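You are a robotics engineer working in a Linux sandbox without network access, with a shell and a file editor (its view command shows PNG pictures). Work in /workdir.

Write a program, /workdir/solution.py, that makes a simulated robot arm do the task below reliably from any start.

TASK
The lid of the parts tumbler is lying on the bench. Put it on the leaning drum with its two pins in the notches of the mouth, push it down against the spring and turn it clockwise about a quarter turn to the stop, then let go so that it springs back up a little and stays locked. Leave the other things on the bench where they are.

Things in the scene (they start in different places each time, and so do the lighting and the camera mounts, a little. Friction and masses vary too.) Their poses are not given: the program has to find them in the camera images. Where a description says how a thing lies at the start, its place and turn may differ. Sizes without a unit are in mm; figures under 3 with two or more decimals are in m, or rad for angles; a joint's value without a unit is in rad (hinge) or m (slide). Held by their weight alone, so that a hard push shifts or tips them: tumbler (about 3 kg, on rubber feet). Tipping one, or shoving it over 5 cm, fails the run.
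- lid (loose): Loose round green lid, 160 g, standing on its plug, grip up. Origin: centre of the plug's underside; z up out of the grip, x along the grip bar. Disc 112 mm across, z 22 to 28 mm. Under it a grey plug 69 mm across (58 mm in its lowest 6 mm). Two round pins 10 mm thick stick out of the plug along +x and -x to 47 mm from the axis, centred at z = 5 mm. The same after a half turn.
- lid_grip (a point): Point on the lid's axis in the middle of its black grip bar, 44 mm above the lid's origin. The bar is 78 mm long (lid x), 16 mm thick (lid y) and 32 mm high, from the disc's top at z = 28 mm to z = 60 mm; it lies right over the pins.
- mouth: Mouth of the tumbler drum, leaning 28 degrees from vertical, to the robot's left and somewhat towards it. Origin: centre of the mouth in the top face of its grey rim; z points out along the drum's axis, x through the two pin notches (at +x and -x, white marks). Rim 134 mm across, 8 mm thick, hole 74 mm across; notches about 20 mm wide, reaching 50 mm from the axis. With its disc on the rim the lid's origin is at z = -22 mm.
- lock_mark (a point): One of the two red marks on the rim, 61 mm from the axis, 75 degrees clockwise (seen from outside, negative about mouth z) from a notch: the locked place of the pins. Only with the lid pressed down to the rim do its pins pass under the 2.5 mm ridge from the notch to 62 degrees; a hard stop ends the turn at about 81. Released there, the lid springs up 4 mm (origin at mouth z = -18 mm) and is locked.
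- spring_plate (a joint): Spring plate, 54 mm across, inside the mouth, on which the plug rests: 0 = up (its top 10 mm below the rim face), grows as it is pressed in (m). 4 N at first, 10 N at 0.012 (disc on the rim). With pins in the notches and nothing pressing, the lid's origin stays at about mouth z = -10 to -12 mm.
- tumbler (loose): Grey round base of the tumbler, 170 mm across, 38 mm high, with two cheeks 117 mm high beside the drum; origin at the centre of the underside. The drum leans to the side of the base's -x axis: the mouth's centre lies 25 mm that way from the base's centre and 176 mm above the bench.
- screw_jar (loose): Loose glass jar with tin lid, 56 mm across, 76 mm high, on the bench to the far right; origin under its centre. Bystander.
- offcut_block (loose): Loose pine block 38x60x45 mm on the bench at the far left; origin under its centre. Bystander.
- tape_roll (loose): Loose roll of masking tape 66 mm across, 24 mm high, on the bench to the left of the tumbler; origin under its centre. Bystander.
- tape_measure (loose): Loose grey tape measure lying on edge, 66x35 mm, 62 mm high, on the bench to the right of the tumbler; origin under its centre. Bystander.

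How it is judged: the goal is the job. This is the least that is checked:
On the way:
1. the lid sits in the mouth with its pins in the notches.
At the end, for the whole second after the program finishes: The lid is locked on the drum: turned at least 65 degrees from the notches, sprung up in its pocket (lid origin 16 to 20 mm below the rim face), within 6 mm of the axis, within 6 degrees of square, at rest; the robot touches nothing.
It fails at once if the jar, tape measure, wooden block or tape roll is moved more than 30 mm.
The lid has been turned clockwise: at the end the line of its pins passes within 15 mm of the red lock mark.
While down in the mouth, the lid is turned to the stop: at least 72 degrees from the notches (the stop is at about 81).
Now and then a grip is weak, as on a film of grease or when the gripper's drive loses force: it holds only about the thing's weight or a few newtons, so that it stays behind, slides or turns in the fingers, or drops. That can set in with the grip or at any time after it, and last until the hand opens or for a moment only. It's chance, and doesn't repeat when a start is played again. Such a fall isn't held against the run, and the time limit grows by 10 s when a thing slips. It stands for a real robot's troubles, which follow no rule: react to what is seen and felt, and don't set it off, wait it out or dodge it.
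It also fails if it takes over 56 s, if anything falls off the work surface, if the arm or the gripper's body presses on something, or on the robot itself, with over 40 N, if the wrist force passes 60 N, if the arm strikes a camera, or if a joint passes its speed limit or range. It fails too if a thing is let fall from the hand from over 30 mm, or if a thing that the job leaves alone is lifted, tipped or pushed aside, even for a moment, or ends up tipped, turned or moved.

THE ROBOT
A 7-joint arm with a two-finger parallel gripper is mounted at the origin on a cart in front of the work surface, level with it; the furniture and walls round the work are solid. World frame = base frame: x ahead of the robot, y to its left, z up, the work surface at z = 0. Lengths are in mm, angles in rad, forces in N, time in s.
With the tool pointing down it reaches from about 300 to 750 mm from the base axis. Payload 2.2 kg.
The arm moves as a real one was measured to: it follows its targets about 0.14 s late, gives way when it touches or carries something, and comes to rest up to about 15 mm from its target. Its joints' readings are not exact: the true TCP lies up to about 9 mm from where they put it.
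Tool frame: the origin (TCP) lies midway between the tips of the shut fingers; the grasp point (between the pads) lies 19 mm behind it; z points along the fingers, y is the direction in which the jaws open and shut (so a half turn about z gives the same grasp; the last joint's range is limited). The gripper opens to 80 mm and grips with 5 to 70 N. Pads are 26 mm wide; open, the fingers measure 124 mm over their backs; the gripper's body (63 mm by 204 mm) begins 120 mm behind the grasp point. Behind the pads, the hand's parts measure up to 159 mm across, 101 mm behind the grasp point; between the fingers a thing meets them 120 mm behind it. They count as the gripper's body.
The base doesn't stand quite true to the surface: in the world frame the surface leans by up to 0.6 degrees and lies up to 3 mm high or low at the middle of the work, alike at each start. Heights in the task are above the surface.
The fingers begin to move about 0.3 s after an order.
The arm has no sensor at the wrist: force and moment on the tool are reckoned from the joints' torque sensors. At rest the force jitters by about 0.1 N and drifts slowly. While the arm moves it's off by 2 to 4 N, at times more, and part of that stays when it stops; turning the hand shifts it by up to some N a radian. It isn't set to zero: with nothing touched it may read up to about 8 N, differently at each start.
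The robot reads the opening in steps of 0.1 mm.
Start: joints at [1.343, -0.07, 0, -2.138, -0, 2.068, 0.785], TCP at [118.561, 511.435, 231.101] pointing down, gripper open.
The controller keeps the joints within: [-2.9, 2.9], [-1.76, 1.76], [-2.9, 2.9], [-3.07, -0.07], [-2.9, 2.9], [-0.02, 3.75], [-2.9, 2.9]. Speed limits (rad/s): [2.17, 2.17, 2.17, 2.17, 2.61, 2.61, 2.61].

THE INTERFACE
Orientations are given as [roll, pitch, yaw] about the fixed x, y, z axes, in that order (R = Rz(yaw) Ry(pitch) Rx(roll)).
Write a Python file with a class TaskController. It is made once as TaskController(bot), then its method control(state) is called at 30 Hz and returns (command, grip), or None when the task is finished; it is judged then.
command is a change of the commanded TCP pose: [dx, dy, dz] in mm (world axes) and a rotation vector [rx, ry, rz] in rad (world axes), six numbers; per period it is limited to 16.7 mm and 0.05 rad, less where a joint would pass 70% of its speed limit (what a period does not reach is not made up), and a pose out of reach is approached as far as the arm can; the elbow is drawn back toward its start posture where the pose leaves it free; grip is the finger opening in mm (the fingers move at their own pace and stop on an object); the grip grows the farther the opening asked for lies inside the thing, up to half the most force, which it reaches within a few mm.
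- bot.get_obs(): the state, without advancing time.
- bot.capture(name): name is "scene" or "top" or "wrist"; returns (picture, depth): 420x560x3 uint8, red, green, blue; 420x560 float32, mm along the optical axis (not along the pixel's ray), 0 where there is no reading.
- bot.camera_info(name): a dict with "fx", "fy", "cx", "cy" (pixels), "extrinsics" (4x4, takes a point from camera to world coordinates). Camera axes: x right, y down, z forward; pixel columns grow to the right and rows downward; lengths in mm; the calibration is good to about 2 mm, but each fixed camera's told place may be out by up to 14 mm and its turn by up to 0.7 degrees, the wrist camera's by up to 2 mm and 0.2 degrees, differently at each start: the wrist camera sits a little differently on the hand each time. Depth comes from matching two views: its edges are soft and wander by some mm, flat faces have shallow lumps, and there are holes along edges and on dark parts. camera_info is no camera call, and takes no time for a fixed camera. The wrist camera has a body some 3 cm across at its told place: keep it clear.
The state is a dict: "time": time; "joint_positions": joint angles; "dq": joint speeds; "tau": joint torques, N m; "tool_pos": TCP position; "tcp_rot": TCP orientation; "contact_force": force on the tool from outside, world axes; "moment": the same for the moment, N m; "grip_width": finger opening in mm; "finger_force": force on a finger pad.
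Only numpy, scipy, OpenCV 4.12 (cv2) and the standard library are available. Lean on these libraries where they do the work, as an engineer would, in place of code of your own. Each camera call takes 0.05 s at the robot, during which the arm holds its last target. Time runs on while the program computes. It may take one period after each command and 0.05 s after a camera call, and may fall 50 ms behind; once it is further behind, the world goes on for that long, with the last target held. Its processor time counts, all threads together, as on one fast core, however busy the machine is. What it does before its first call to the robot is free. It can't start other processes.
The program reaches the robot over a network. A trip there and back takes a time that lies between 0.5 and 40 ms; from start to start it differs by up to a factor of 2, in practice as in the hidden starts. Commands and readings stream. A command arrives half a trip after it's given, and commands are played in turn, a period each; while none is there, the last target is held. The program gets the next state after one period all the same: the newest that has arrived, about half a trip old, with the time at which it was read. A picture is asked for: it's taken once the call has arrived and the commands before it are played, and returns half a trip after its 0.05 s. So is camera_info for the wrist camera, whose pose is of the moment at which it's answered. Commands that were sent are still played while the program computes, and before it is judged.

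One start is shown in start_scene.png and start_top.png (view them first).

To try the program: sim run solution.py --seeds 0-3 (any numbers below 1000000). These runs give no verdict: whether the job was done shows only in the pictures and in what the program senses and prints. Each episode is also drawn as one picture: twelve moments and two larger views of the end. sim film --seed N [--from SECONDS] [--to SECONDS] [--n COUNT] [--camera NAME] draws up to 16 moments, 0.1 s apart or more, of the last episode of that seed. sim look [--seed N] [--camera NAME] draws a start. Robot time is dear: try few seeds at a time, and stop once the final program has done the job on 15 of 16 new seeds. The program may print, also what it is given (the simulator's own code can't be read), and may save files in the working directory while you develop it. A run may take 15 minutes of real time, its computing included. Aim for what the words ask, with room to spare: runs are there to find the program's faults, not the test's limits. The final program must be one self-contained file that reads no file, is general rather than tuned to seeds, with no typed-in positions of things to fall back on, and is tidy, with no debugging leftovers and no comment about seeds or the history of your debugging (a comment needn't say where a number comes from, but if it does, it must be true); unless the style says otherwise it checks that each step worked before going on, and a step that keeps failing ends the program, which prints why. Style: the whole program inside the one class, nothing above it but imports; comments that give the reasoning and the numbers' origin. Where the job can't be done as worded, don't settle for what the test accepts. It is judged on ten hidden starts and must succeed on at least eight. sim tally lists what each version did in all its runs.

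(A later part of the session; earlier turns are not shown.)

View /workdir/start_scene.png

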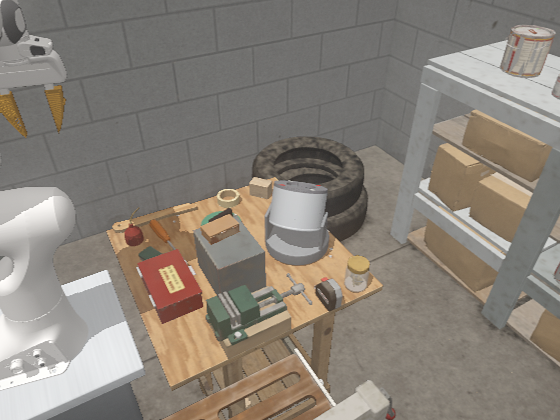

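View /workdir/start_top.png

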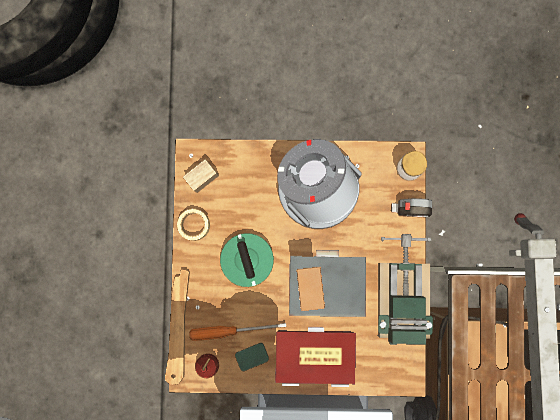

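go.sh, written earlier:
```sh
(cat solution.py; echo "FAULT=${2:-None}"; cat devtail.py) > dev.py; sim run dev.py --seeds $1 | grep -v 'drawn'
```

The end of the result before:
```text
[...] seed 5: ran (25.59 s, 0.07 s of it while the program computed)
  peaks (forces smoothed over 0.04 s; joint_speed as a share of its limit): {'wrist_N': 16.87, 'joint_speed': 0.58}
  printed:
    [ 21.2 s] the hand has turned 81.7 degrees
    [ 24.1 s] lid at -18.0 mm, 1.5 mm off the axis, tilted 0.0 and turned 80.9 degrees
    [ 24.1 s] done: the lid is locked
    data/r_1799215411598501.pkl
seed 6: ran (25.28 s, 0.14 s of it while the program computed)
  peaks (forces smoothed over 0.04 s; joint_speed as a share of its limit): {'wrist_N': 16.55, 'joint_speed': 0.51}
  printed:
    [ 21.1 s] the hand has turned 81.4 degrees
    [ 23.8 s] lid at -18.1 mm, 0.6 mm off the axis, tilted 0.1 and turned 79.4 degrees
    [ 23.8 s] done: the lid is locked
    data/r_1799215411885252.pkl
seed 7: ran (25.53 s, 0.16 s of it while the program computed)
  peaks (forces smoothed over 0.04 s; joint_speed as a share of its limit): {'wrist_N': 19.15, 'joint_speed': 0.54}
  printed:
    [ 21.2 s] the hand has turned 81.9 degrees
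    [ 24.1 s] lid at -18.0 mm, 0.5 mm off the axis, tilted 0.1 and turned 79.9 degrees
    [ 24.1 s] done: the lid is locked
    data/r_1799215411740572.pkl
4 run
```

```bash
cd /workdir; cat > sm.py <<'E'
import pickle,sys,glob,numpy as np
np.set_printoptions(precision=1,suppress=True,linewidth=170)
for f in sorted(glob.glob('data/r_*'))[-int(sys.argv[1]):]:
    log,c=pickle.load(open(f,'rb'));H=[l for l in log if l['hold'] is not None]
    P=np.array([(np.linalg.inv(l['mouth'])@l['tool']@np.linalg.inv(l['hold']))[:3,3] for l in H]);near=np.hypot(P[:,0],P[:,1])<15
    o=[P[np.argmax(near&(P[:,2]<z)),:2] for z in (0,-5,-20)]
    Fo=max(np.linalg.norm(l['F']) for l in log if l['hold'] is None)
    q=np.array([l['st']['joint_positions'] for l in log])
    print(f[-10:],*o,'t(-4..-9) %.1f'%((near&(P[:,2]<-4)&(P[:,2]>-9)).sum()/30),'Ffree %.0f'%Fo,'q4max %.2f q7 %.2f %.2f'%(q[:,3].max(),q[:,6].min(),q[:,6].max()),log[-1]['mouth'][:3,3])
E
python3 sm.py 4; python3 v6.py data/r_1799215411598501.pkl 0
```

View /workdir/a.png

```text
598501.pkl [-0.6 -0.1] [-0.2 -0. ] [ 0.  -0.1] t(-4..-9) 0.3 Ffree 8 q4max -0.86 q7 -0.74 0.82 [633.   50.8 179.4]
738906.pkl [0.9 0.8] [1.  0.7] [0.3 0.4] t(-4..-9) 0.3 Ffree 6 q4max -0.51 q7 -0.86 0.87 [641.   11.8 179.9]
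740572.pkl [-0.9 -0.1] [-0.6 -0. ] [-0.4 -0. ] t(-4..-9) 0.3 Ffree 7 q4max -0.85 q7 -0.68 0.87 [625.3  59.4 180.7]
885252.pkl [-0.2  0. ] [0.2 0. ] [ 0.3 -0.1] t(-4..-9) 0.3 Ffree 9 q4max -1.20 q7 -1.51 0.79 [620.   -4.6 182.1]
```

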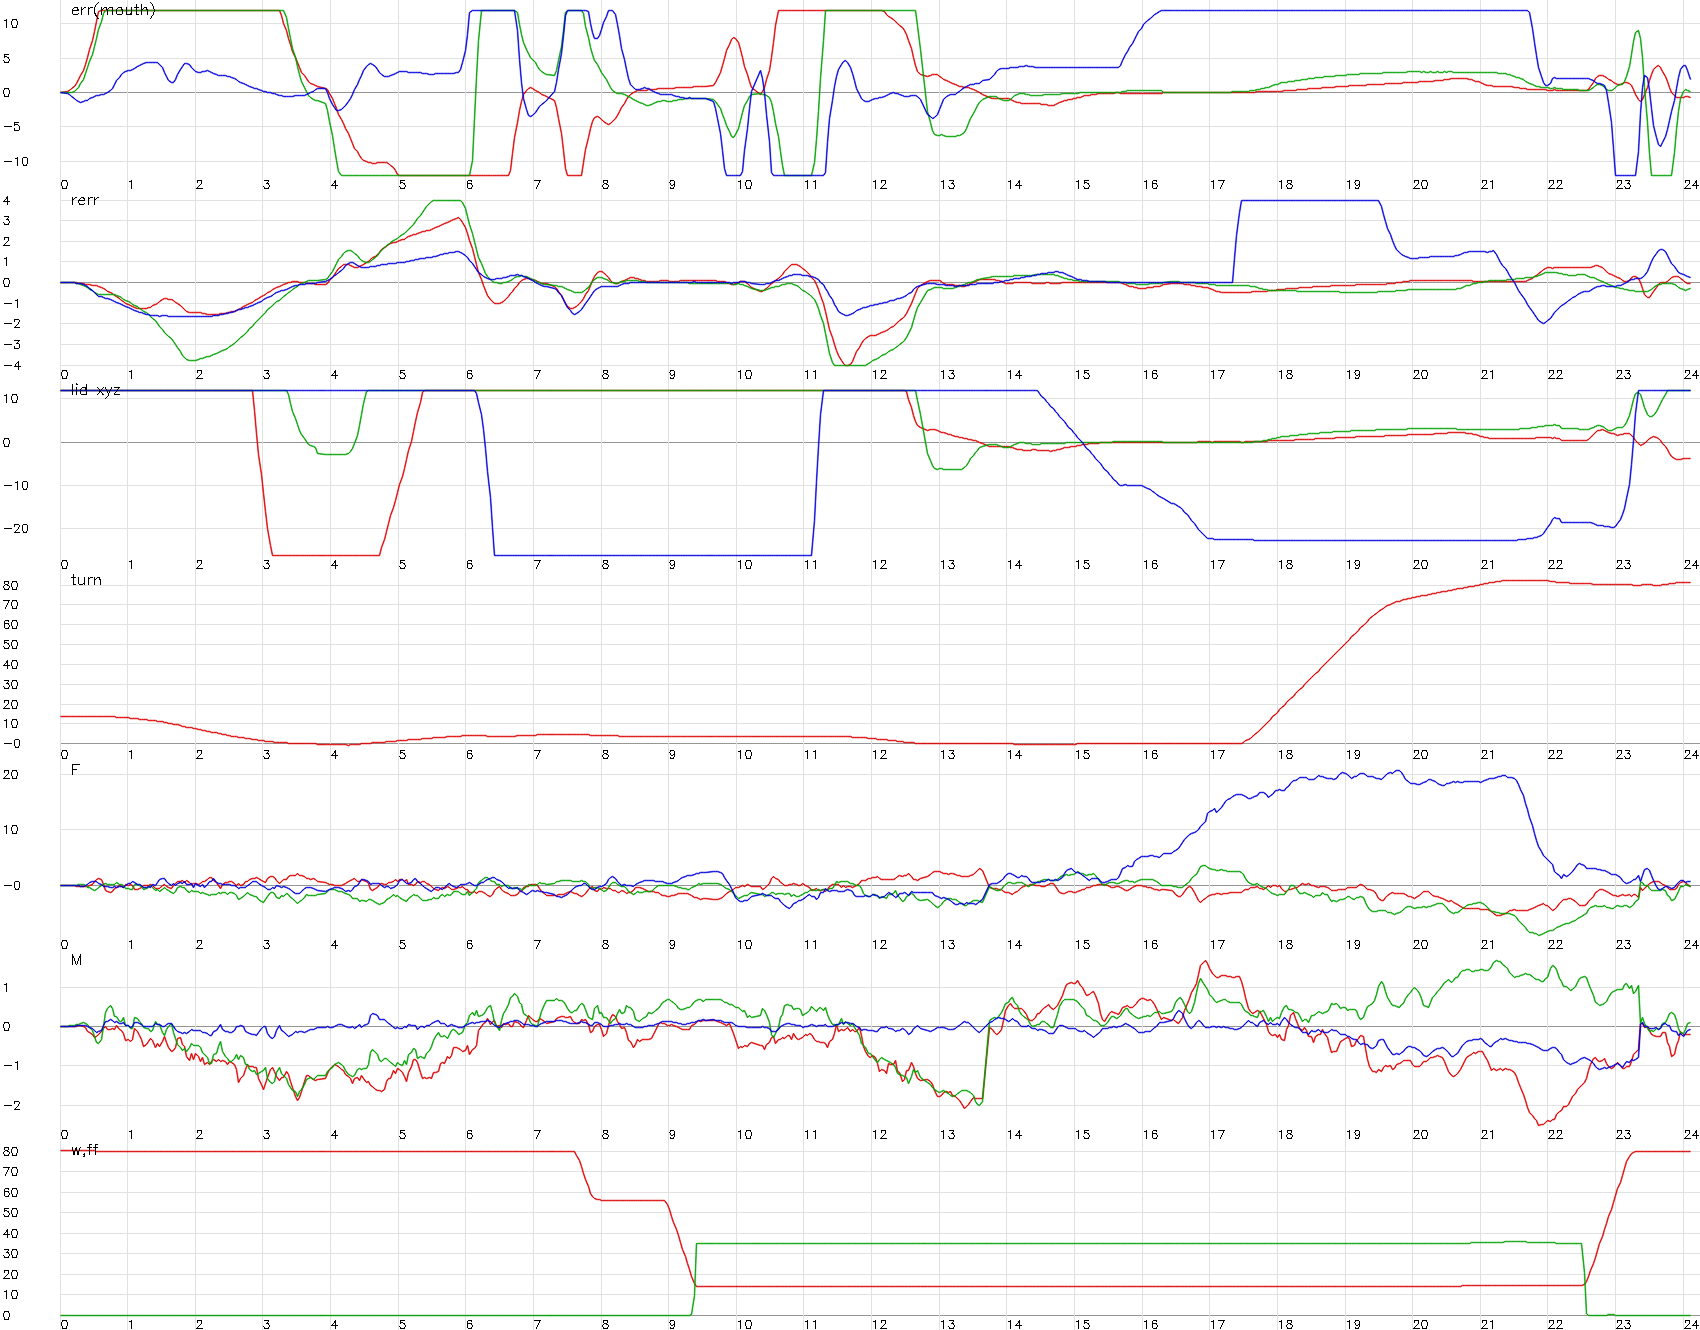

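```bash
cd /workdir; python3 - <<'E'
import pickle,numpy as np
np.set_printoptions(precision=2,suppress=True,linewidth=170)
for f in ['data/r_1799215411738906.pkl']:
  log,c=pickle.load(open(f,'rb'));print(log[-1]['mouth'])
  for l in log[60::14]+log[-1:]:
    q=l['st']['joint_positions'];d=np.sqrt(326.59**2+392.76**2+2*326.59*392.76*np.cos(-q[3]-.467))
    p,z=l['ref'][:3,3],l['ref'][:3,2];w=p-312.3*z-[0,0,333]
    al=w@z;est=np.hypot(al,np.sqrt(w@w-al*al)-88)
    print('%.1f'%l['st']['time'],q[3].round(2),d.round(),est.round(),(np.linalg.inv(l['mouth'])@l['ref'])[:3,3],np.linalg.norm((l['tool']-l['ref'])[:3,3]).round())
E
```

```text
[[  0.04  -0.95   0.32 641.01]
 [  0.92   0.16   0.35  11.79]
 [ -0.38   0.28   0.88 179.91]
 [  0.     0.     0.     1.  ]]
2.1 -2.11 492.0 531.0 [133.87 236.27  51.61] 74.0
2.5 -1.78 570.0 615.0 [ 36.31 114.23  54.91] 64.0
3.0 -1.34 652.0 682.0 [-28.63  32.99  57.11] 40.0
3.5 -0.91 702.0 710.0 [-53.4    2.    57.95] 13.0
3.9 -0.75 712.0 712.0 [-38.51   6.26  44.54] 2.0
4.5 -0.81 709.0 695.0 [-31.2   23.19  52.68] 16.0
5.0 -1.12 682.0 660.0 [-11.75  49.16  52.99] 19.0
5.4 -1.45 634.0 603.0 [20.86 92.45 53.25] 27.0
5.9 -1.81 564.0 525.0 [ 68.36 155.51  53.64] 38.0
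6.3 -2.15 481.0 462.0 [113.33 179.59  14.22] 40.0
6.8 -2.34 430.0 431.0 [152.93 150.33 -76.84] 30.0
7.3 -2.35 427.0 431.0 [153.65 149.79 -78.5 ] 4.0
7.8 -2.35 426.0 423.0 [ 168.57  134.79 -104.02] 22.0
8.3 -2.36 423.0 422.0 [ 178.27  127.26 -126.88] 12.0
8.8 -2.37 422.0 422.0 [ 179.18  126.56 -129.01] 0.0
9.2 -2.37 422.0 422.0 [ 179.18  126.56 -129.01] 0.0
9.8 -2.37 422.0 422.0 [ 178.64  126.97 -127.72] 2.0
10.2 -2.36 425.0 423.0 [ 169.95  133.63 -107.02] 10.0
10.8 -2.35 426.0 434.0 [145.63 151.61 -51.07] 54.0
11.2 -2.23 460.0 480.0 [ 97.7  182.39  55.11] 34.0
11.7 -1.99 522.0 578.0 [ 54.85 105.12  57.31] 50.0
12.2 -1.49 627.0 666.0 [19.8  37.97 55.63] 33.0
12.7 -0.92 701.0 719.0 [-0.61 -1.13 54.66] 18.0
13.2 -0.55 719.0 720.0 [-1.09 -1.2  54.69] 8.0
13.7 -0.53 719.0 720.0 [-1.09 -1.2  54.69] 2.0
14.2 -0.54 719.0 715.0 [-1.13 -1.1  46.87] 8.0
14.7 -0.72 714.0 710.0 [-1.13 -1.1  38.47] 4.0
15.1 -0.85 707.0 705.0 [-1.13 -1.1  30.07] 3.0
15.6 -0.92 701.0 700.0 [-1.13 -1.1  21.67] 2.0
16.1 -0.95 698.0 695.0 [-1.13 -1.1  13.27] 9.0
16.6 -0.98 696.0 687.0 [-1.07 -1.63 -0.23] 16.0
17.1 -1.04 690.0 678.0 [ -1.07  -1.63 -15.96] 26.0
17.6 -1.04 690.0 675.0 [ -1.22  -1.51 -22.79] 33.0
18.0 -1.04 690.0 673.0 [ -1.59  -1.12 -24.58] 34.0
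18.5 -1.03 691.0 673.0 [ -1.84  -0.63 -24.59] 34.0
19.0 -1.03 691.0 672.0 [ -1.94  -0.1  -24.73] 34.0
19.4 -1.03 691.0 672.0 [ -1.9    0.4  -25.71] 35.0
19.9 -1.03 691.0 671.0 [ -1.86   0.57 -26.31] 36.0
20.4 -1.03 691.0 671.0 [ -1.83   0.67 -27.46] 37.0
20.8 -1.03 691.0 671.0 [ -1.79   0.77 -27.33] 37.0
21.3 -1.03 691.0 670.0 [ -1.74   0.86 -27.59] 37.0
21.8 -1.02 692.0 683.0 [-0.63  1.08 -5.48] 16.0
22.2 -0.94 700.0 693.0 [ 0.29  1.27 12.82] 2.0
22.7 -0.95 699.0 693.0 [ 0.29  1.27 12.82] 2.0
23.2 -1.0 694.0 706.0 [ 0.34  1.31 35.74] 21.0
23.6 -0.77 711.0 712.0 [-0.63 11.73 57.48] 8.0
24.1 -0.88 704.0 701.0 [-2.39 30.1  62.18] 6.0
24.2 -0.91 702.0 701.0 [-2.39 30.1  62.18] 2.0
```

```bash
cd /workdir; python3 - <<'E'
s=open('solution.py').read()
def rep(a,b):
    global s
    assert s.count(a)==1,a
    s=s.replace(a,b)
rep('''    # reproduce the TCP poses that this arm reports. They serve only to foresee joint speeds.
''','''    # reproduce the TCP poses that this arm reports. They serve to foresee speeds and reach.
''')
rep('''    JOINT_SPEEDS =''','''    HAND_LENGTH = 312.3        # from the last link's origin to the TCP
    REACH = 710.0              # from shoulder to wrist; the straight arm spans 719 mm
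    JOINT_SPEEDS =''')
rep('''    def held_lid(self):''','''    def reachable(self, pose):
        """Tips a tool pose towards the robot if it is out of reach, about the held lid's origin.

        Over a far drum this takes a few degrees, which are gone as the lid sinks into the hole.
        """
        shoulder, wrist_offset = np.array([0, 0, self.LINKS[0][1]]), self.LINKS[6][0]
        pivot = pose[:3, 3] + self.GRASP_Z * pose[:3, 2]
        for _ in range(3):
            z = pose[:3, 2]
            arm = pose[:3, 3] - self.HAND_LENGTH * z - shoulder
            excess = np.hypot(arm @ z, np.linalg.norm(np.cross(arm, z)) - wrist_offset) - self.REACH
            if excess <= 0:
                break
            lever = np.cross(arm / np.linalg.norm(arm), arm + shoulder - pivot)
            tip = self.pose(rotation=Rotation.from_rotvec(excess * lever / (lever @ lever)))
            pose = self.pose(pivot) @ tip @ self.pose(-pivot) @ pose
        return pose

    def held_lid(self):''')
rep('for goal, speed in zip(goals, speeds):','for goal, speed in zip(map(self.reachable, goals), speeds):')
rep('self.ref = self.mouth @ self.turned(turn, (*offset, z)) @ self.hold','self.ref = self.reachable(self.mouth @ self.turned(turn, (*offset, z)) @ self.hold)')
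open('solution.py','w').write(s)
E
python3 - <<'E'
import numpy as np
from solution import TaskController as T
t=T(None);m=t.frame((655,0,180),np.array([0,1.,0]),np.array([.37,.29,.883]))
for z in (80,54,32,26,10):
    p=t.facing(m,z);print(z,t.twist(p,t.reachable(p)).round(3))
E
F='grep -v "^    data\|run$"'
sh go.sh 4 '("q.inside and q.deg>35",30,0.4)' | grep -v '  hold'
sh go.sh 8 '("q.h>110",25,0.5)' | grep -v '  hold'
sh go.sh 9 '("q.off<70",25,0.5)' | grep -v '  hold'
sh go.sh 10 '("q.off<10 and q.z<15",25,0.5)' | grep -v '  hold'
```

```text
80 [-5.876  0.115  1.758  0.013 -0.183  0.055]
54 [-3.899  0.115  1.297  0.009 -0.123  0.037]
32 [-2.351  0.089  0.846  0.005 -0.075  0.022]
26 [-1.949  0.078  0.715  0.004 -0.062  0.019]
10 [-0.916  0.042  0.353  0.002 -0.029  0.009]
seed 4: ran (32.02 s, 0.08 s of it while the program computed)
  peaks (forces smoothed over 0.04 s; joint_speed as a share of its limit): {'wrist_N': 21.21, 'joint_speed': 0.62}
  printed:
    [ 18.4 s] INJECT ('q.inside and q.deg>35', 30, 0.4)
    [ 18.9 s] the grip gave way, to 21.7 mm
    [ 21.7 s] lid at -20.5 mm, 1.4 mm off the axis, tilted 0.1 and turned 47.1 degrees
    [ 27.8 s] the hand has turned 81.7 degrees
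    [ 30.6 s] lid at -18.0 mm, 0.1 mm off the axis, tilted 0.1 and turned 79.8 degrees
    [ 30.6 s] done: the lid is locked
    data/r_1799215514486344.pkl
1 run
seed 8: ran (33.23 s, 0.08 s of it while the program computed)
  peaks (forces smoothed over 0.04 s; joint_speed as a share of its limit): {'wrist_N': 18.57, 'joint_speed': 0.43}
  printed:
    [  9.8 s] INJECT ('q.h>110', 25, 0.5)
    [ 10.2 s] the grip has only 17 N
    [ 28.7 s] the hand has turned 81.3 degrees
    [ 31.8 s] lid at -18.0 mm, 1.6 mm off the axis, tilted 0.0 and turned 80.9 degrees
    [ 31.8 s] done: the lid is locked
    data/r_1799215565008540.pkl
1 run
seed 9: ran (38.79 s, 0.13 s of it while the program computed)
  peaks (forces smoothed over 0.04 s; joint_speed as a share of its limit): {'wrist_N': 18.87, 'joint_speed': 0.42}
  printed:
    [ 11.1 s] INJECT ('q.off<70', 25, 0.5)
    [ 11.5 s] the grip gave way, to 19.5 mm
    [ 34.3 s] the hand has turned 81.6 degrees
    [ 37.3 s] lid at -18.0 mm, 1.1 mm off the axis, tilted 0.0 and turned 78.3 degrees
    [ 37.3 s] done: the lid is locked
    data/r_1799215617196954.pkl
1 run
seed 10: stopped at 56.00 s: out of time (56.0 s, 0.05 s of it while the program computed)
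  peaks (forces smoothed over 0.04 s; joint_speed as a share of its limit): {'wrist_N': 2.66, 'joint_speed': 0.43}
  printed:
    [  7.7 s] the lid is not where it was expected
    [ 16.8 s] the lid is not where it was expected
    [ 25.8 s] the lid is not where it was expected
    [ 34.9 s] the lid is not where it was expected
    [ 43.8 s] the lid is not where it was expected
    [ 52.8 s] the lid is not where it was expected
    data/r_1799215682597893.pkl
1 run
```

```bash
cd /workdir; sed 's/            if share < 0.35 or/            print("   share %.2f flat %.2f"%(share,flat),face.sum(),normal,centre)\n            if share < 0.35 or/; s/            if len(bar) \*/            print("   bar",len(bar)*pixel**2)\n            if len(bar) */' solution.py > s2.py; cat > t2.py <<'E'
import pickle,glob,numpy as np,cv2,sys
from s2 import TaskController as T
np.set_printoptions(precision=2,suppress=True,linewidth=150)
class B:
    def capture(s,n):return s.c[1],s.c[2]
    def camera_info(s,n):return s.c[3]
b=B();t=T(b);o=[]
for c in pickle.load(open(sys.argv[1],'rb'))[1][int(sys.argv[2]):][:4]:
    b.c=c;v=t.look(c[0]);print(c[0],c[4]['time'],t.find_lid(v) is None)
    im=c[1][...,::-1].copy();im[v.green]=(0,255,0);im[v.black]=(255,0,0);im[v.red]=(0,0,255);o.append(np.vstack([c[1][...,::-1],im]))
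    print(c[1][215,283:296:3].tolist())
cv2.imwrite('a.png',np.hstack(o))
E
python3 t2.py data/r_1799215682597893.pkl 0; python3 v6.py data/r_1799215617196954.pkl >/dev/null;python3 t2.py data/r_1799215682597893.pkl 0 >/dev/null
```

View /workdir/a.png

View /workdir/b.png

```text
   share 1.00 flat 0.82 1804 [ 0.02 -0.03  1.  ] [440.65 206.99  26.34]
   bar 278.75467
   share 0.36 flat 0.79 843 [0.02 0.01 1.  ] [ 358.73 -169.17  100.38]
   bar 633.6737
   share 0.22 flat 0.88 514 [-0.01 -0.01  1.  ] [288.86 167.96  15.88]
top 0.0 False
[[228, 174, 117], [217, 164, 105], [218, 161, 109], [222, 169, 110], [220, 164, 108]]
   share 0.47 flat 0.29 2191 [0.27 0.24 0.93] [ 355.38 -186.6   103.49]
   share 0.14 flat 0.97 611 [0.01 0.01 1.  ] [299.58 130.08  17.14]
wrist 4.0667 True
[[137, 132, 127], [132, 127, 122], [129, 125, 119], [120, 115, 112], [62, 59, 57]]
   share 0.33 flat 0.83 3756 [-0.    0.01  1.  ] [ 339.11 -187.13  106.08]
   share 0.22 flat 0.83 1133 [0.01 0.01 1.  ] [ 271.39 -164.07  107.09]
   share 0.14 flat 0.97 1342 [-0.    0.01  1.  ] [270.72 166.17  14.99]
wrist 7.7417 True
[[181, 179, 165], [183, 182, 168], [184, 183, 169], [188, 187, 174], [190, 189, 176]]
   share 0.31 flat 0.70 3878 [0.01 0.01 1.  ] [ 368.8  -204.51  113.59]
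   share 0.36 flat 0.93 1660 [-0. -0.  1.] [441.19 193.96  33.69]
   bar 72.9659
   share 0.14 flat 0.97 1214 [-0.    0.02  1.  ] [272.23 162.41  20.75]
wrist 8.65 True
[[78, 73, 66], [62, 57, 52], [65, 61, 54], [67, 63, 56], [70, 65, 59]]
```

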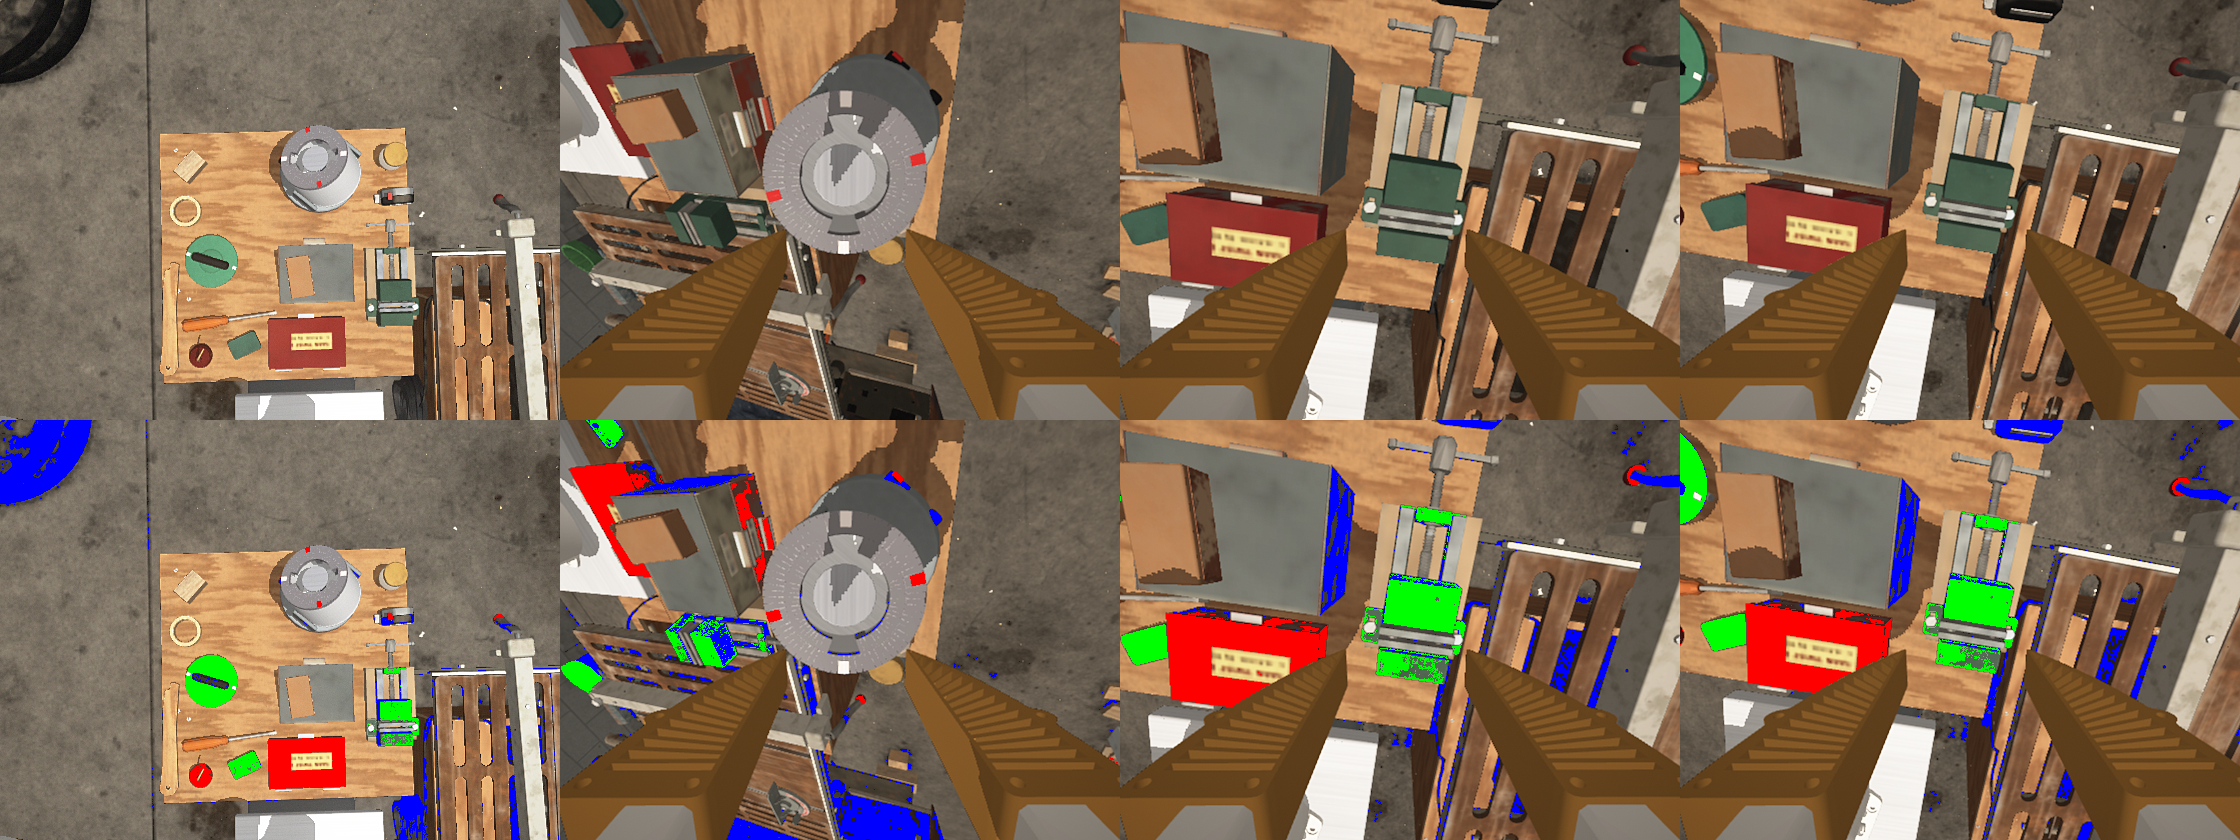

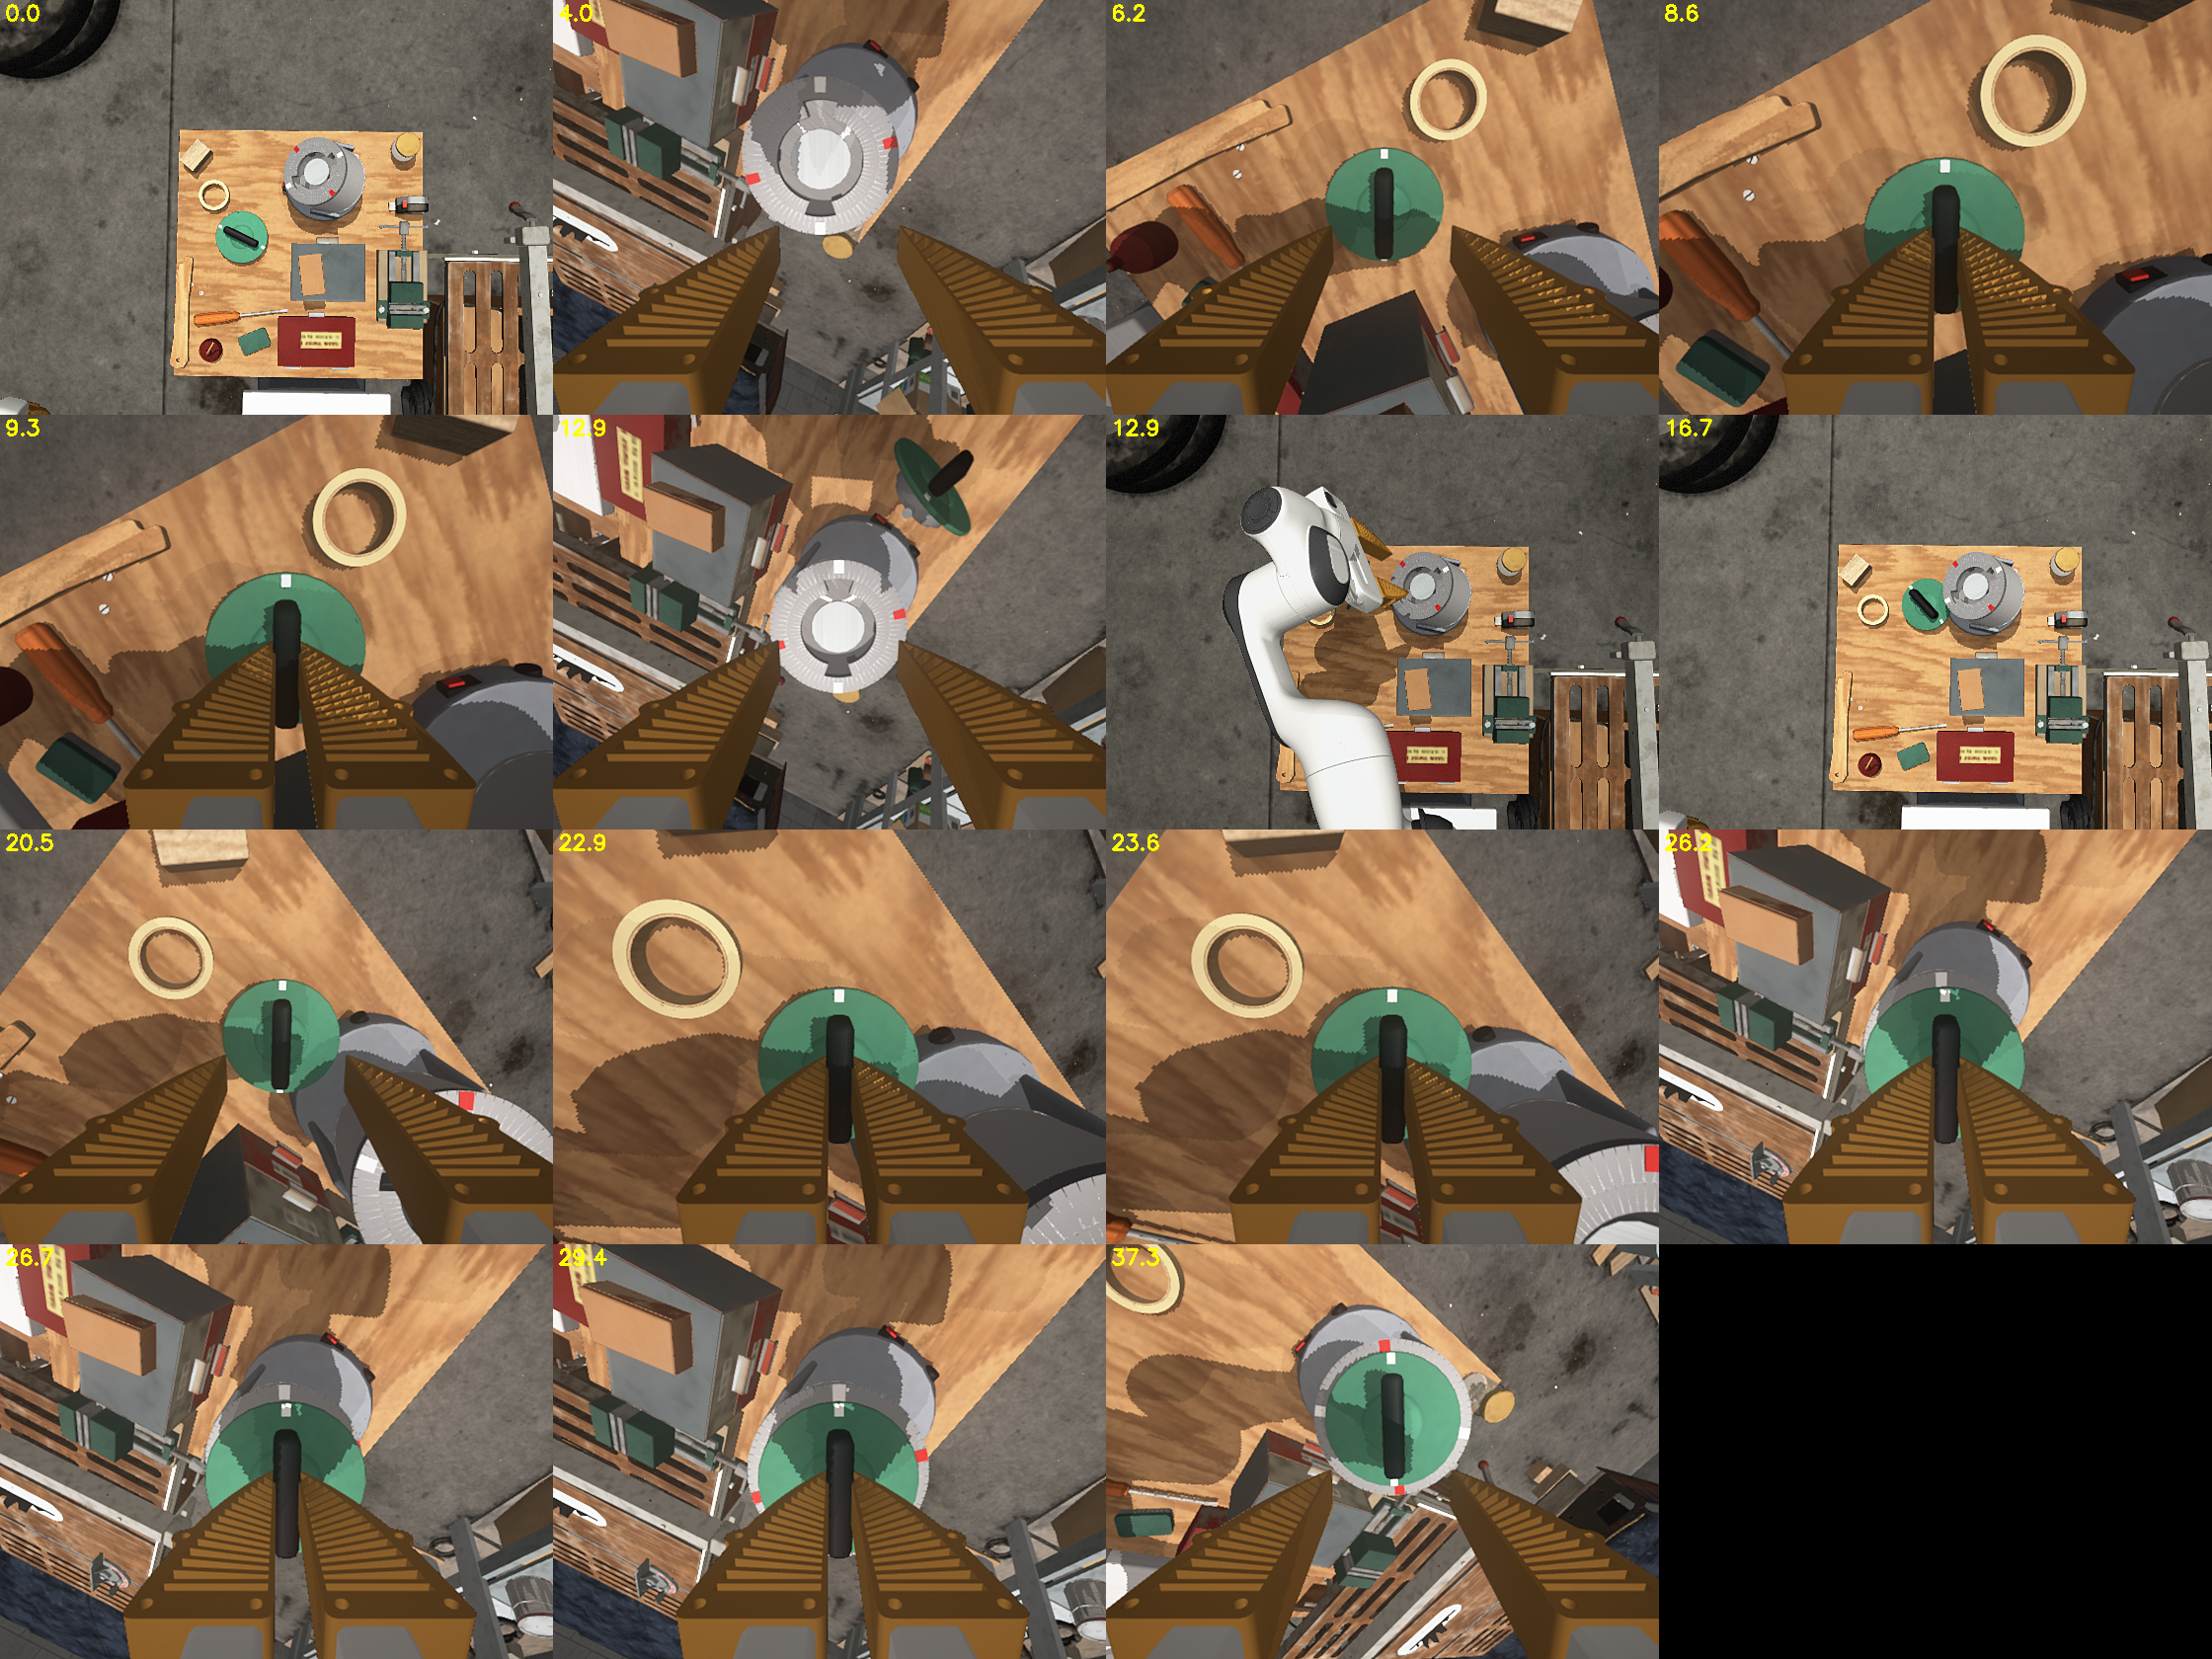

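```bash
cd /workdir; python3 - <<'E'
s=open('solution.py').read()
def rep(a,b):
    global s
    assert s.count(a)==1,a
    s=s.replace(a,b)
rep('''            black=(np.maximum(red, green) < 60) & (red < 1.3 * blue + 5) & (green < 1.2 * red + 5))''',
'''            grey=(red < 1.3 * blue + 5) & (green < 1.2 * red + 5), brightness=green)''')
a=s.index('            if share < 0.35 or');b=s.index('            best_score = share')
s=s[:a]+'''            if share < 0.4 or flat < 0.6 or share * flat < best_score:
                continue
            # The bar's silhouette, cast on the plane at half its height, is longest along it;
            # a bar of 78 by 16 mm has standard deviations of 22 and 5 mm.
            black = view.grey & (view.brightness < 0.55 * np.percentile(view.brightness[face], 80))
            middle = centre + 16 * normal
            bar = self.on_plane(view, black, middle, normal) - middle
            bar = bar[np.linalg.norm(bar, axis=1) < 48]
            if len(bar) * pixel ** 2 < 400:
                continue
            variances, axes = np.linalg.eigh(np.cov(bar.T))
            if variances[2] < 15 ** 2 or variances[1] > 12 ** 2:
                continue
            best = self.frame(centre - self.DISC_TOP * normal, axes[:, 2], normal)
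'''+s[b:]
rep('REACH = 710.0','REACH = 713.0')
rep('''("top", True), ("scene", False)):''','''("top", True)):''')
rep('''    def grasp(self, lid):
        self.grip = self.OPENING
        yield from self.move(self.facing(lid, 68), self.facing(lid, self.GRASP_Z), last_speed=35)
''','''    def grasp_height(self, lid):
        """Beside the drum the bar is taken higher up, so that the hand's body clears the rim."""
        angles = np.linspace(0, 2 * np.pi, 72)
        rim = np.array([67 * np.cos(angles), 67 * np.sin(angles), 0 * angles, 1 + 0 * angles])
        x, y, z, _ = np.linalg.inv(lid) @ self.mouth @ rim
        # The hand is 159 mm wide 120 mm behind the TCP, and 204 by 63 mm from 139 mm on; each
        # of these gets about 6 mm of room.
        under = (np.abs(x) < 38) & (np.abs(y) < 108)
        needed = z - np.where(np.abs(y) < 86, 114, 133)
        return min(np.max(needed[under], initial=self.GRASP_Z), self.GRASP_Z + 14)

    def grasp(self, lid):
        self.grip = self.OPENING
        yield from self.move(self.facing(lid, 68), self.facing(lid, self.grasp_height(lid)),
                             last_speed=35)
''')
rep('''        # From 30 mm over the rim's plane''','''        # A lid that lay against the tumbler's base would graze the overhanging rim on its way up.
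        away = lid[:2, 3] - self.mouth[:2, 3]
        if lid[2, 3] < self.mouth[2, 3] - 60 and np.linalg.norm(away) < 140:
            lid = self.pose((*self.limited(away, 20), 15)) @ lid
            yield from self.move(lid @ self.hold)
        # From 30 mm over the rim's plane''')
rep("self.turned_home = False","self.turns = 0                  # how often the hand has turned the lid to the stop")
rep("self.turned_home = True","self.turns += 1")
rep('''self.is_locked(lid) and self.turned_home:
                    self.say("done: the lid is locked")
                    return
''','''self.is_locked(lid) and self.turns:
                    self.say("done: the lid is locked")
                    return
                if self.turns == 3:
                    break
''')
rep('''f"giving up: the lid is not locked after {self.ATTEMPTS} attempts"''','''"giving up: the lid is still not seen locked, for the reasons above"''')
rep("ATTEMPTS = 7","ATTEMPTS = 6")
open('solution.py','w').write(s)
E
sed 's/^            if variances\[2\] < 15/            self.dbg=(share,flat,len(bar)*pixel**2,*np.sqrt(variances[1:]))\n&/; s/^            best_score = share.*/&;self.ok=self.dbg/' solution.py > s2.py
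cat > t3.py <<'E'
import pickle,glob,numpy as np
from s2 import TaskController as T
np.set_printoptions(precision=2,suppress=True,linewidth=150)
class B:
    def capture(s,n):return s.c[1],s.c[2]
    def camera_info(s,n):return s.c[3]
b=B();t=T(b);S={}
for f in sorted(glob.glob('data/r_*.pkl')):
  o=''
  for c in pickle.load(open(f,'rb'))[1]:
    b.c=c;v=t.look(c[0]);m=t.find_mouth(v);l=t.find_lid(v)
    o+=' '+c[0][0]+('M' if m is not None else '-')+('L' if l is not None else '-')
    if l is not None:
        S.setdefault((c[0],c[4]['grip_width']<30),[]).append(t.ok)
        if l[1,3]<-100:o+='!!'
  print(f[-10:-4],o)
for k,v in S.items():print(k,np.min(v,0),np.max(v,0))
E
python3 t3.py
python3 - <<'E'
import cv2,numpy as np
# colour-only check of the masks on the drawn starts
for s in range(2,27):
    im=cv2.imread('/workdir/pics/look_%d.png'%s).astype('f4');b,g,r=cv2.split(im)
    G=((g>1.25*r)&(g>1.05*b)&(g>30));G[:,300:]=0;G[310:]=0
    n,l,st,c=cv2.connectedComponentsWithStats(G.astype('u1'));k=1+st[1:,4].argmax();face=l==k
    y,x=np.indices(G.shape);near=np.hypot(x-c[k,0],y-c[k,1])<24
    bl=(r<1.3*b+5)&(g<1.2*r+5)&(g<.55*np.percentile(g[face],80))&near
    R=(r>2*g)&(r>2*b)&(g<1.5*b)&(r>60);R[225:]=0;R[:,380:]=0
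    print(s,st[k,4],round(float(np.median(g[face]/r[face])),2),bl.sum()*4.3//1,[a for a in cv2.connectedComponentsWithStats(R.astype('u1'))[2][1:,4].tolist() if a>3],end=' | ')
E
```

```text
885351  tML wM- wM-
991361  tML wM-
018133  tML wM-
256826  tML wM- w-L w-L w-L wML w-L w-L
324792  tML wM- wM- w-L w-L w-L wML w-L w-L wML
401511  tML wM- wM- w-L w-L w-L w-L w-L w-L wML
455057  tML wM- w-L w-L w-L w-L w-L w-L wML
591953  tML wM- w-L w-L w-L w-L w-L w-L w-L w-L w-L w-L wML
823178  tML wM- w-L w-L w-L w-L w-L w-L wML
079330  tML wM- w-L w-L w-L w-L w-L w-L wML
744712  tML wML wML w-L w-L w-L w-L w-L w-L wML
772863  tML wM- w-L w-L w-L w-L w-L w-L w-L w-L wML
800171  tML wM- w-L w-L w-L w-L w-L w-L w-L w-L wML
598501  tML wM- w-L w-L w-L w-L w-L w-L wML
738906  tML wM- w-L w-L w-L w-L w-L w-L wML
740572  tML wM- w-L w-L w-L w-L w-L w-L wML
885252  tML wM- w-L w-L w-L w-L w-L w-L wML
486344  tML wM- w-L w-L w-L w-L w-L w-L wML w-L wML
008540  tML wM- w-L w-L w-L wML w-L w-L w-L w-L w-L w-L wML
196954  tML wM- w-L w-L w-L wM- tM- tML w-L w-L w-L w-L w-L w-L wML
597893  tML wM- w-- w-- tML tML w-- w-- tML tML w-- w-- tML tML w-- w-- tML tML w-- w-- tML tML w-- w-- tML
('top', False) [  0.75   0.79 921.37   4.23  21.05] [   1.      0.86 1403.48    5.29   22.49]
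('wrist', False) [   0.47    0.87 1322.34    4.49   18.24] [   0.97    0.94 1906.55    7.26   25.62]
('wrist', True) [   0.47    0.89 1000.62    3.96   17.95] [   0.61    0.93 1395.78    5.68   25.66]
2 1807 1.62 898.0 [24, 27] | 3 1936 1.89 1169.0 [24, 29] | 4 1845 1.82 1109.0 [25, 29] | 5 1895 1.72 1126.0 [25, 28] | 6 1903 1.74 1307.0 [29, 8, 31] | 7 1883 1.59 864.0 [22, 28] | 8 1847 1.85 1173.0 [22, 30] | 9 1860 1.56 756.0 [26, 8, 30] | 10 1821 1.83 1281.0 [25, 25] | 11 1792 1.63 993.0 [22, 28] | 12 1887 1.86 1165.0 [25, 9, 27] | 13 1676 1.66 950.0 [22, 27] | 14 1834 1.77 1195.0 [24, 10, 28] | 15 1851 1.81 1186.0 [24, 29] | 16 1896 1.77 1178.0 [26, 8, 27] | 17 1813 1.6 1027.0 [24, 10, 28] | 18 1855 1.71 1122.0 [24, 29] | 19 1838 1.85 1148.0 [23, 7, 30] | 20 1949 1.93 1148.0 [22, 28] | 21 1874 1.79 1225.0 [27, 32] | 22 1856 1.73 1066.0 [24, 7, 29] | 23 1854 1.78 1204.0 [26, 10, 30] | 24 1872 1.87 1225.0 [24, 29] | 25 1851 1.89 1221.0 [24, 29] | 26 1855 1.71 1122.0 [24, 29] |
```

```bash
cd /workdir; python3 - <<'E'
s=open('solution.py').read()
def rep(a,b):
    global s
    assert s.count(a)==1,a
    s=s.replace(a,b)
rep('''                if self.spot is None:
''','''                if self.spot is None or lid[2, 3] < 10 and lid[2, 2] > np.cos(np.radians(5)):
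''')
rep("# where the lid stood at first","# where the lid last stood on the bench")
rep("A weak grip over the lid's first place is","A weak grip over the lid's old place is")
rep("where it stood at first, to take","where it stood before, to take")
open('solution.py','w').write(s)
E
sh go.sh 10 '("q.off<10 and q.z<15",25,0.5)' | grep -v '  hold'
sh go.sh 11 '("q.inside and q.z<-20",30,0.4)' | grep -v '  hold'
sh go.sh 12-13 '("q.off<45",25,0.5)' | grep -v '  hold'
```

```text
seed 10: ran (34.68 s, 0.15 s of it while the program computed)
  peaks (forces smoothed over 0.04 s; joint_speed as a share of its limit): {'wrist_N': 17.74, 'joint_speed': 0.56}
  printed:
    [ 14.9 s] INJECT ('q.off<10 and q.z<15', 25, 0.5)
    [ 15.3 s] the grip gave way, to 19.5 mm
    [ 30.2 s] the hand has turned 82.8 degrees
    [ 33.2 s] lid at -18.0 mm, 0.8 mm off the axis, tilted 0.1 and turned 79.4 degrees
    [ 33.2 s] done: the lid is locked
    data/r_1799215859794156.pkl
1 run
seed 11: stopped at 37.42 s: the force at the wrist passed 60 N (37.42 s)
  peaks (forces smoothed over 0.04 s; joint_speed as a share of its limit): {'wrist_N': 60.6, 'joint_speed': 0.54}
  printed:
    [ 16.4 s] INJECT ('q.inside and q.z<-20', 30, 0.4)
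    [ 16.8 s] the grip gave way, to 19.6 mm
    [ 32.5 s] the hand has turned 85.0 degrees
1 run
seed 12: ran (34.0 s, 0.16 s of it while the program computed)
  peaks (forces smoothed over 0.04 s; joint_speed as a share of its limit): {'wrist_N': 17.4, 'joint_speed': 0.57}
  printed:
    [ 11.5 s] INJECT ('q.off<45', 25, 0.5)
    [ 11.9 s] the grip gave way, to 20.2 mm
    [ 28.6 s] the hand has turned 81.8 degrees
    [ 32.5 s] lid at -18.0 mm, 1.9 mm off the axis, tilted 0.1 and turned 79.5 degrees
    [ 32.5 s] done: the lid is locked
    data/r_1799216000616928.pkl
seed 13: ran (27.62 s, 0.06 s of it while the program computed)
  peaks (forces smoothed over 0.04 s; joint_speed as a share of its limit): {'wrist_N': 4.11, 'joint_speed': 0.61}
  printed:
    [ 12.6 s] INJECT ('q.off<45', 25, 0.5)
    [ 13.0 s] the grip gave way, to 20.2 mm
    [ 18.5 s] the lid is nowhere to be seen with its grip up
    [ 20.2 s] the lid is nowhere to be seen with its grip up
    [ 21.9 s] the lid is nowhere to be seen with its grip up
    [ 23.7 s] the lid is nowhere to be seen with its grip up
    [ 25.4 s] the lid is nowhere to be seen with its grip up
    [ 26.3 s] giving up: the lid is still not seen locked, for the reasons above
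    data/r_1799216000719480.pkl
2 run
```

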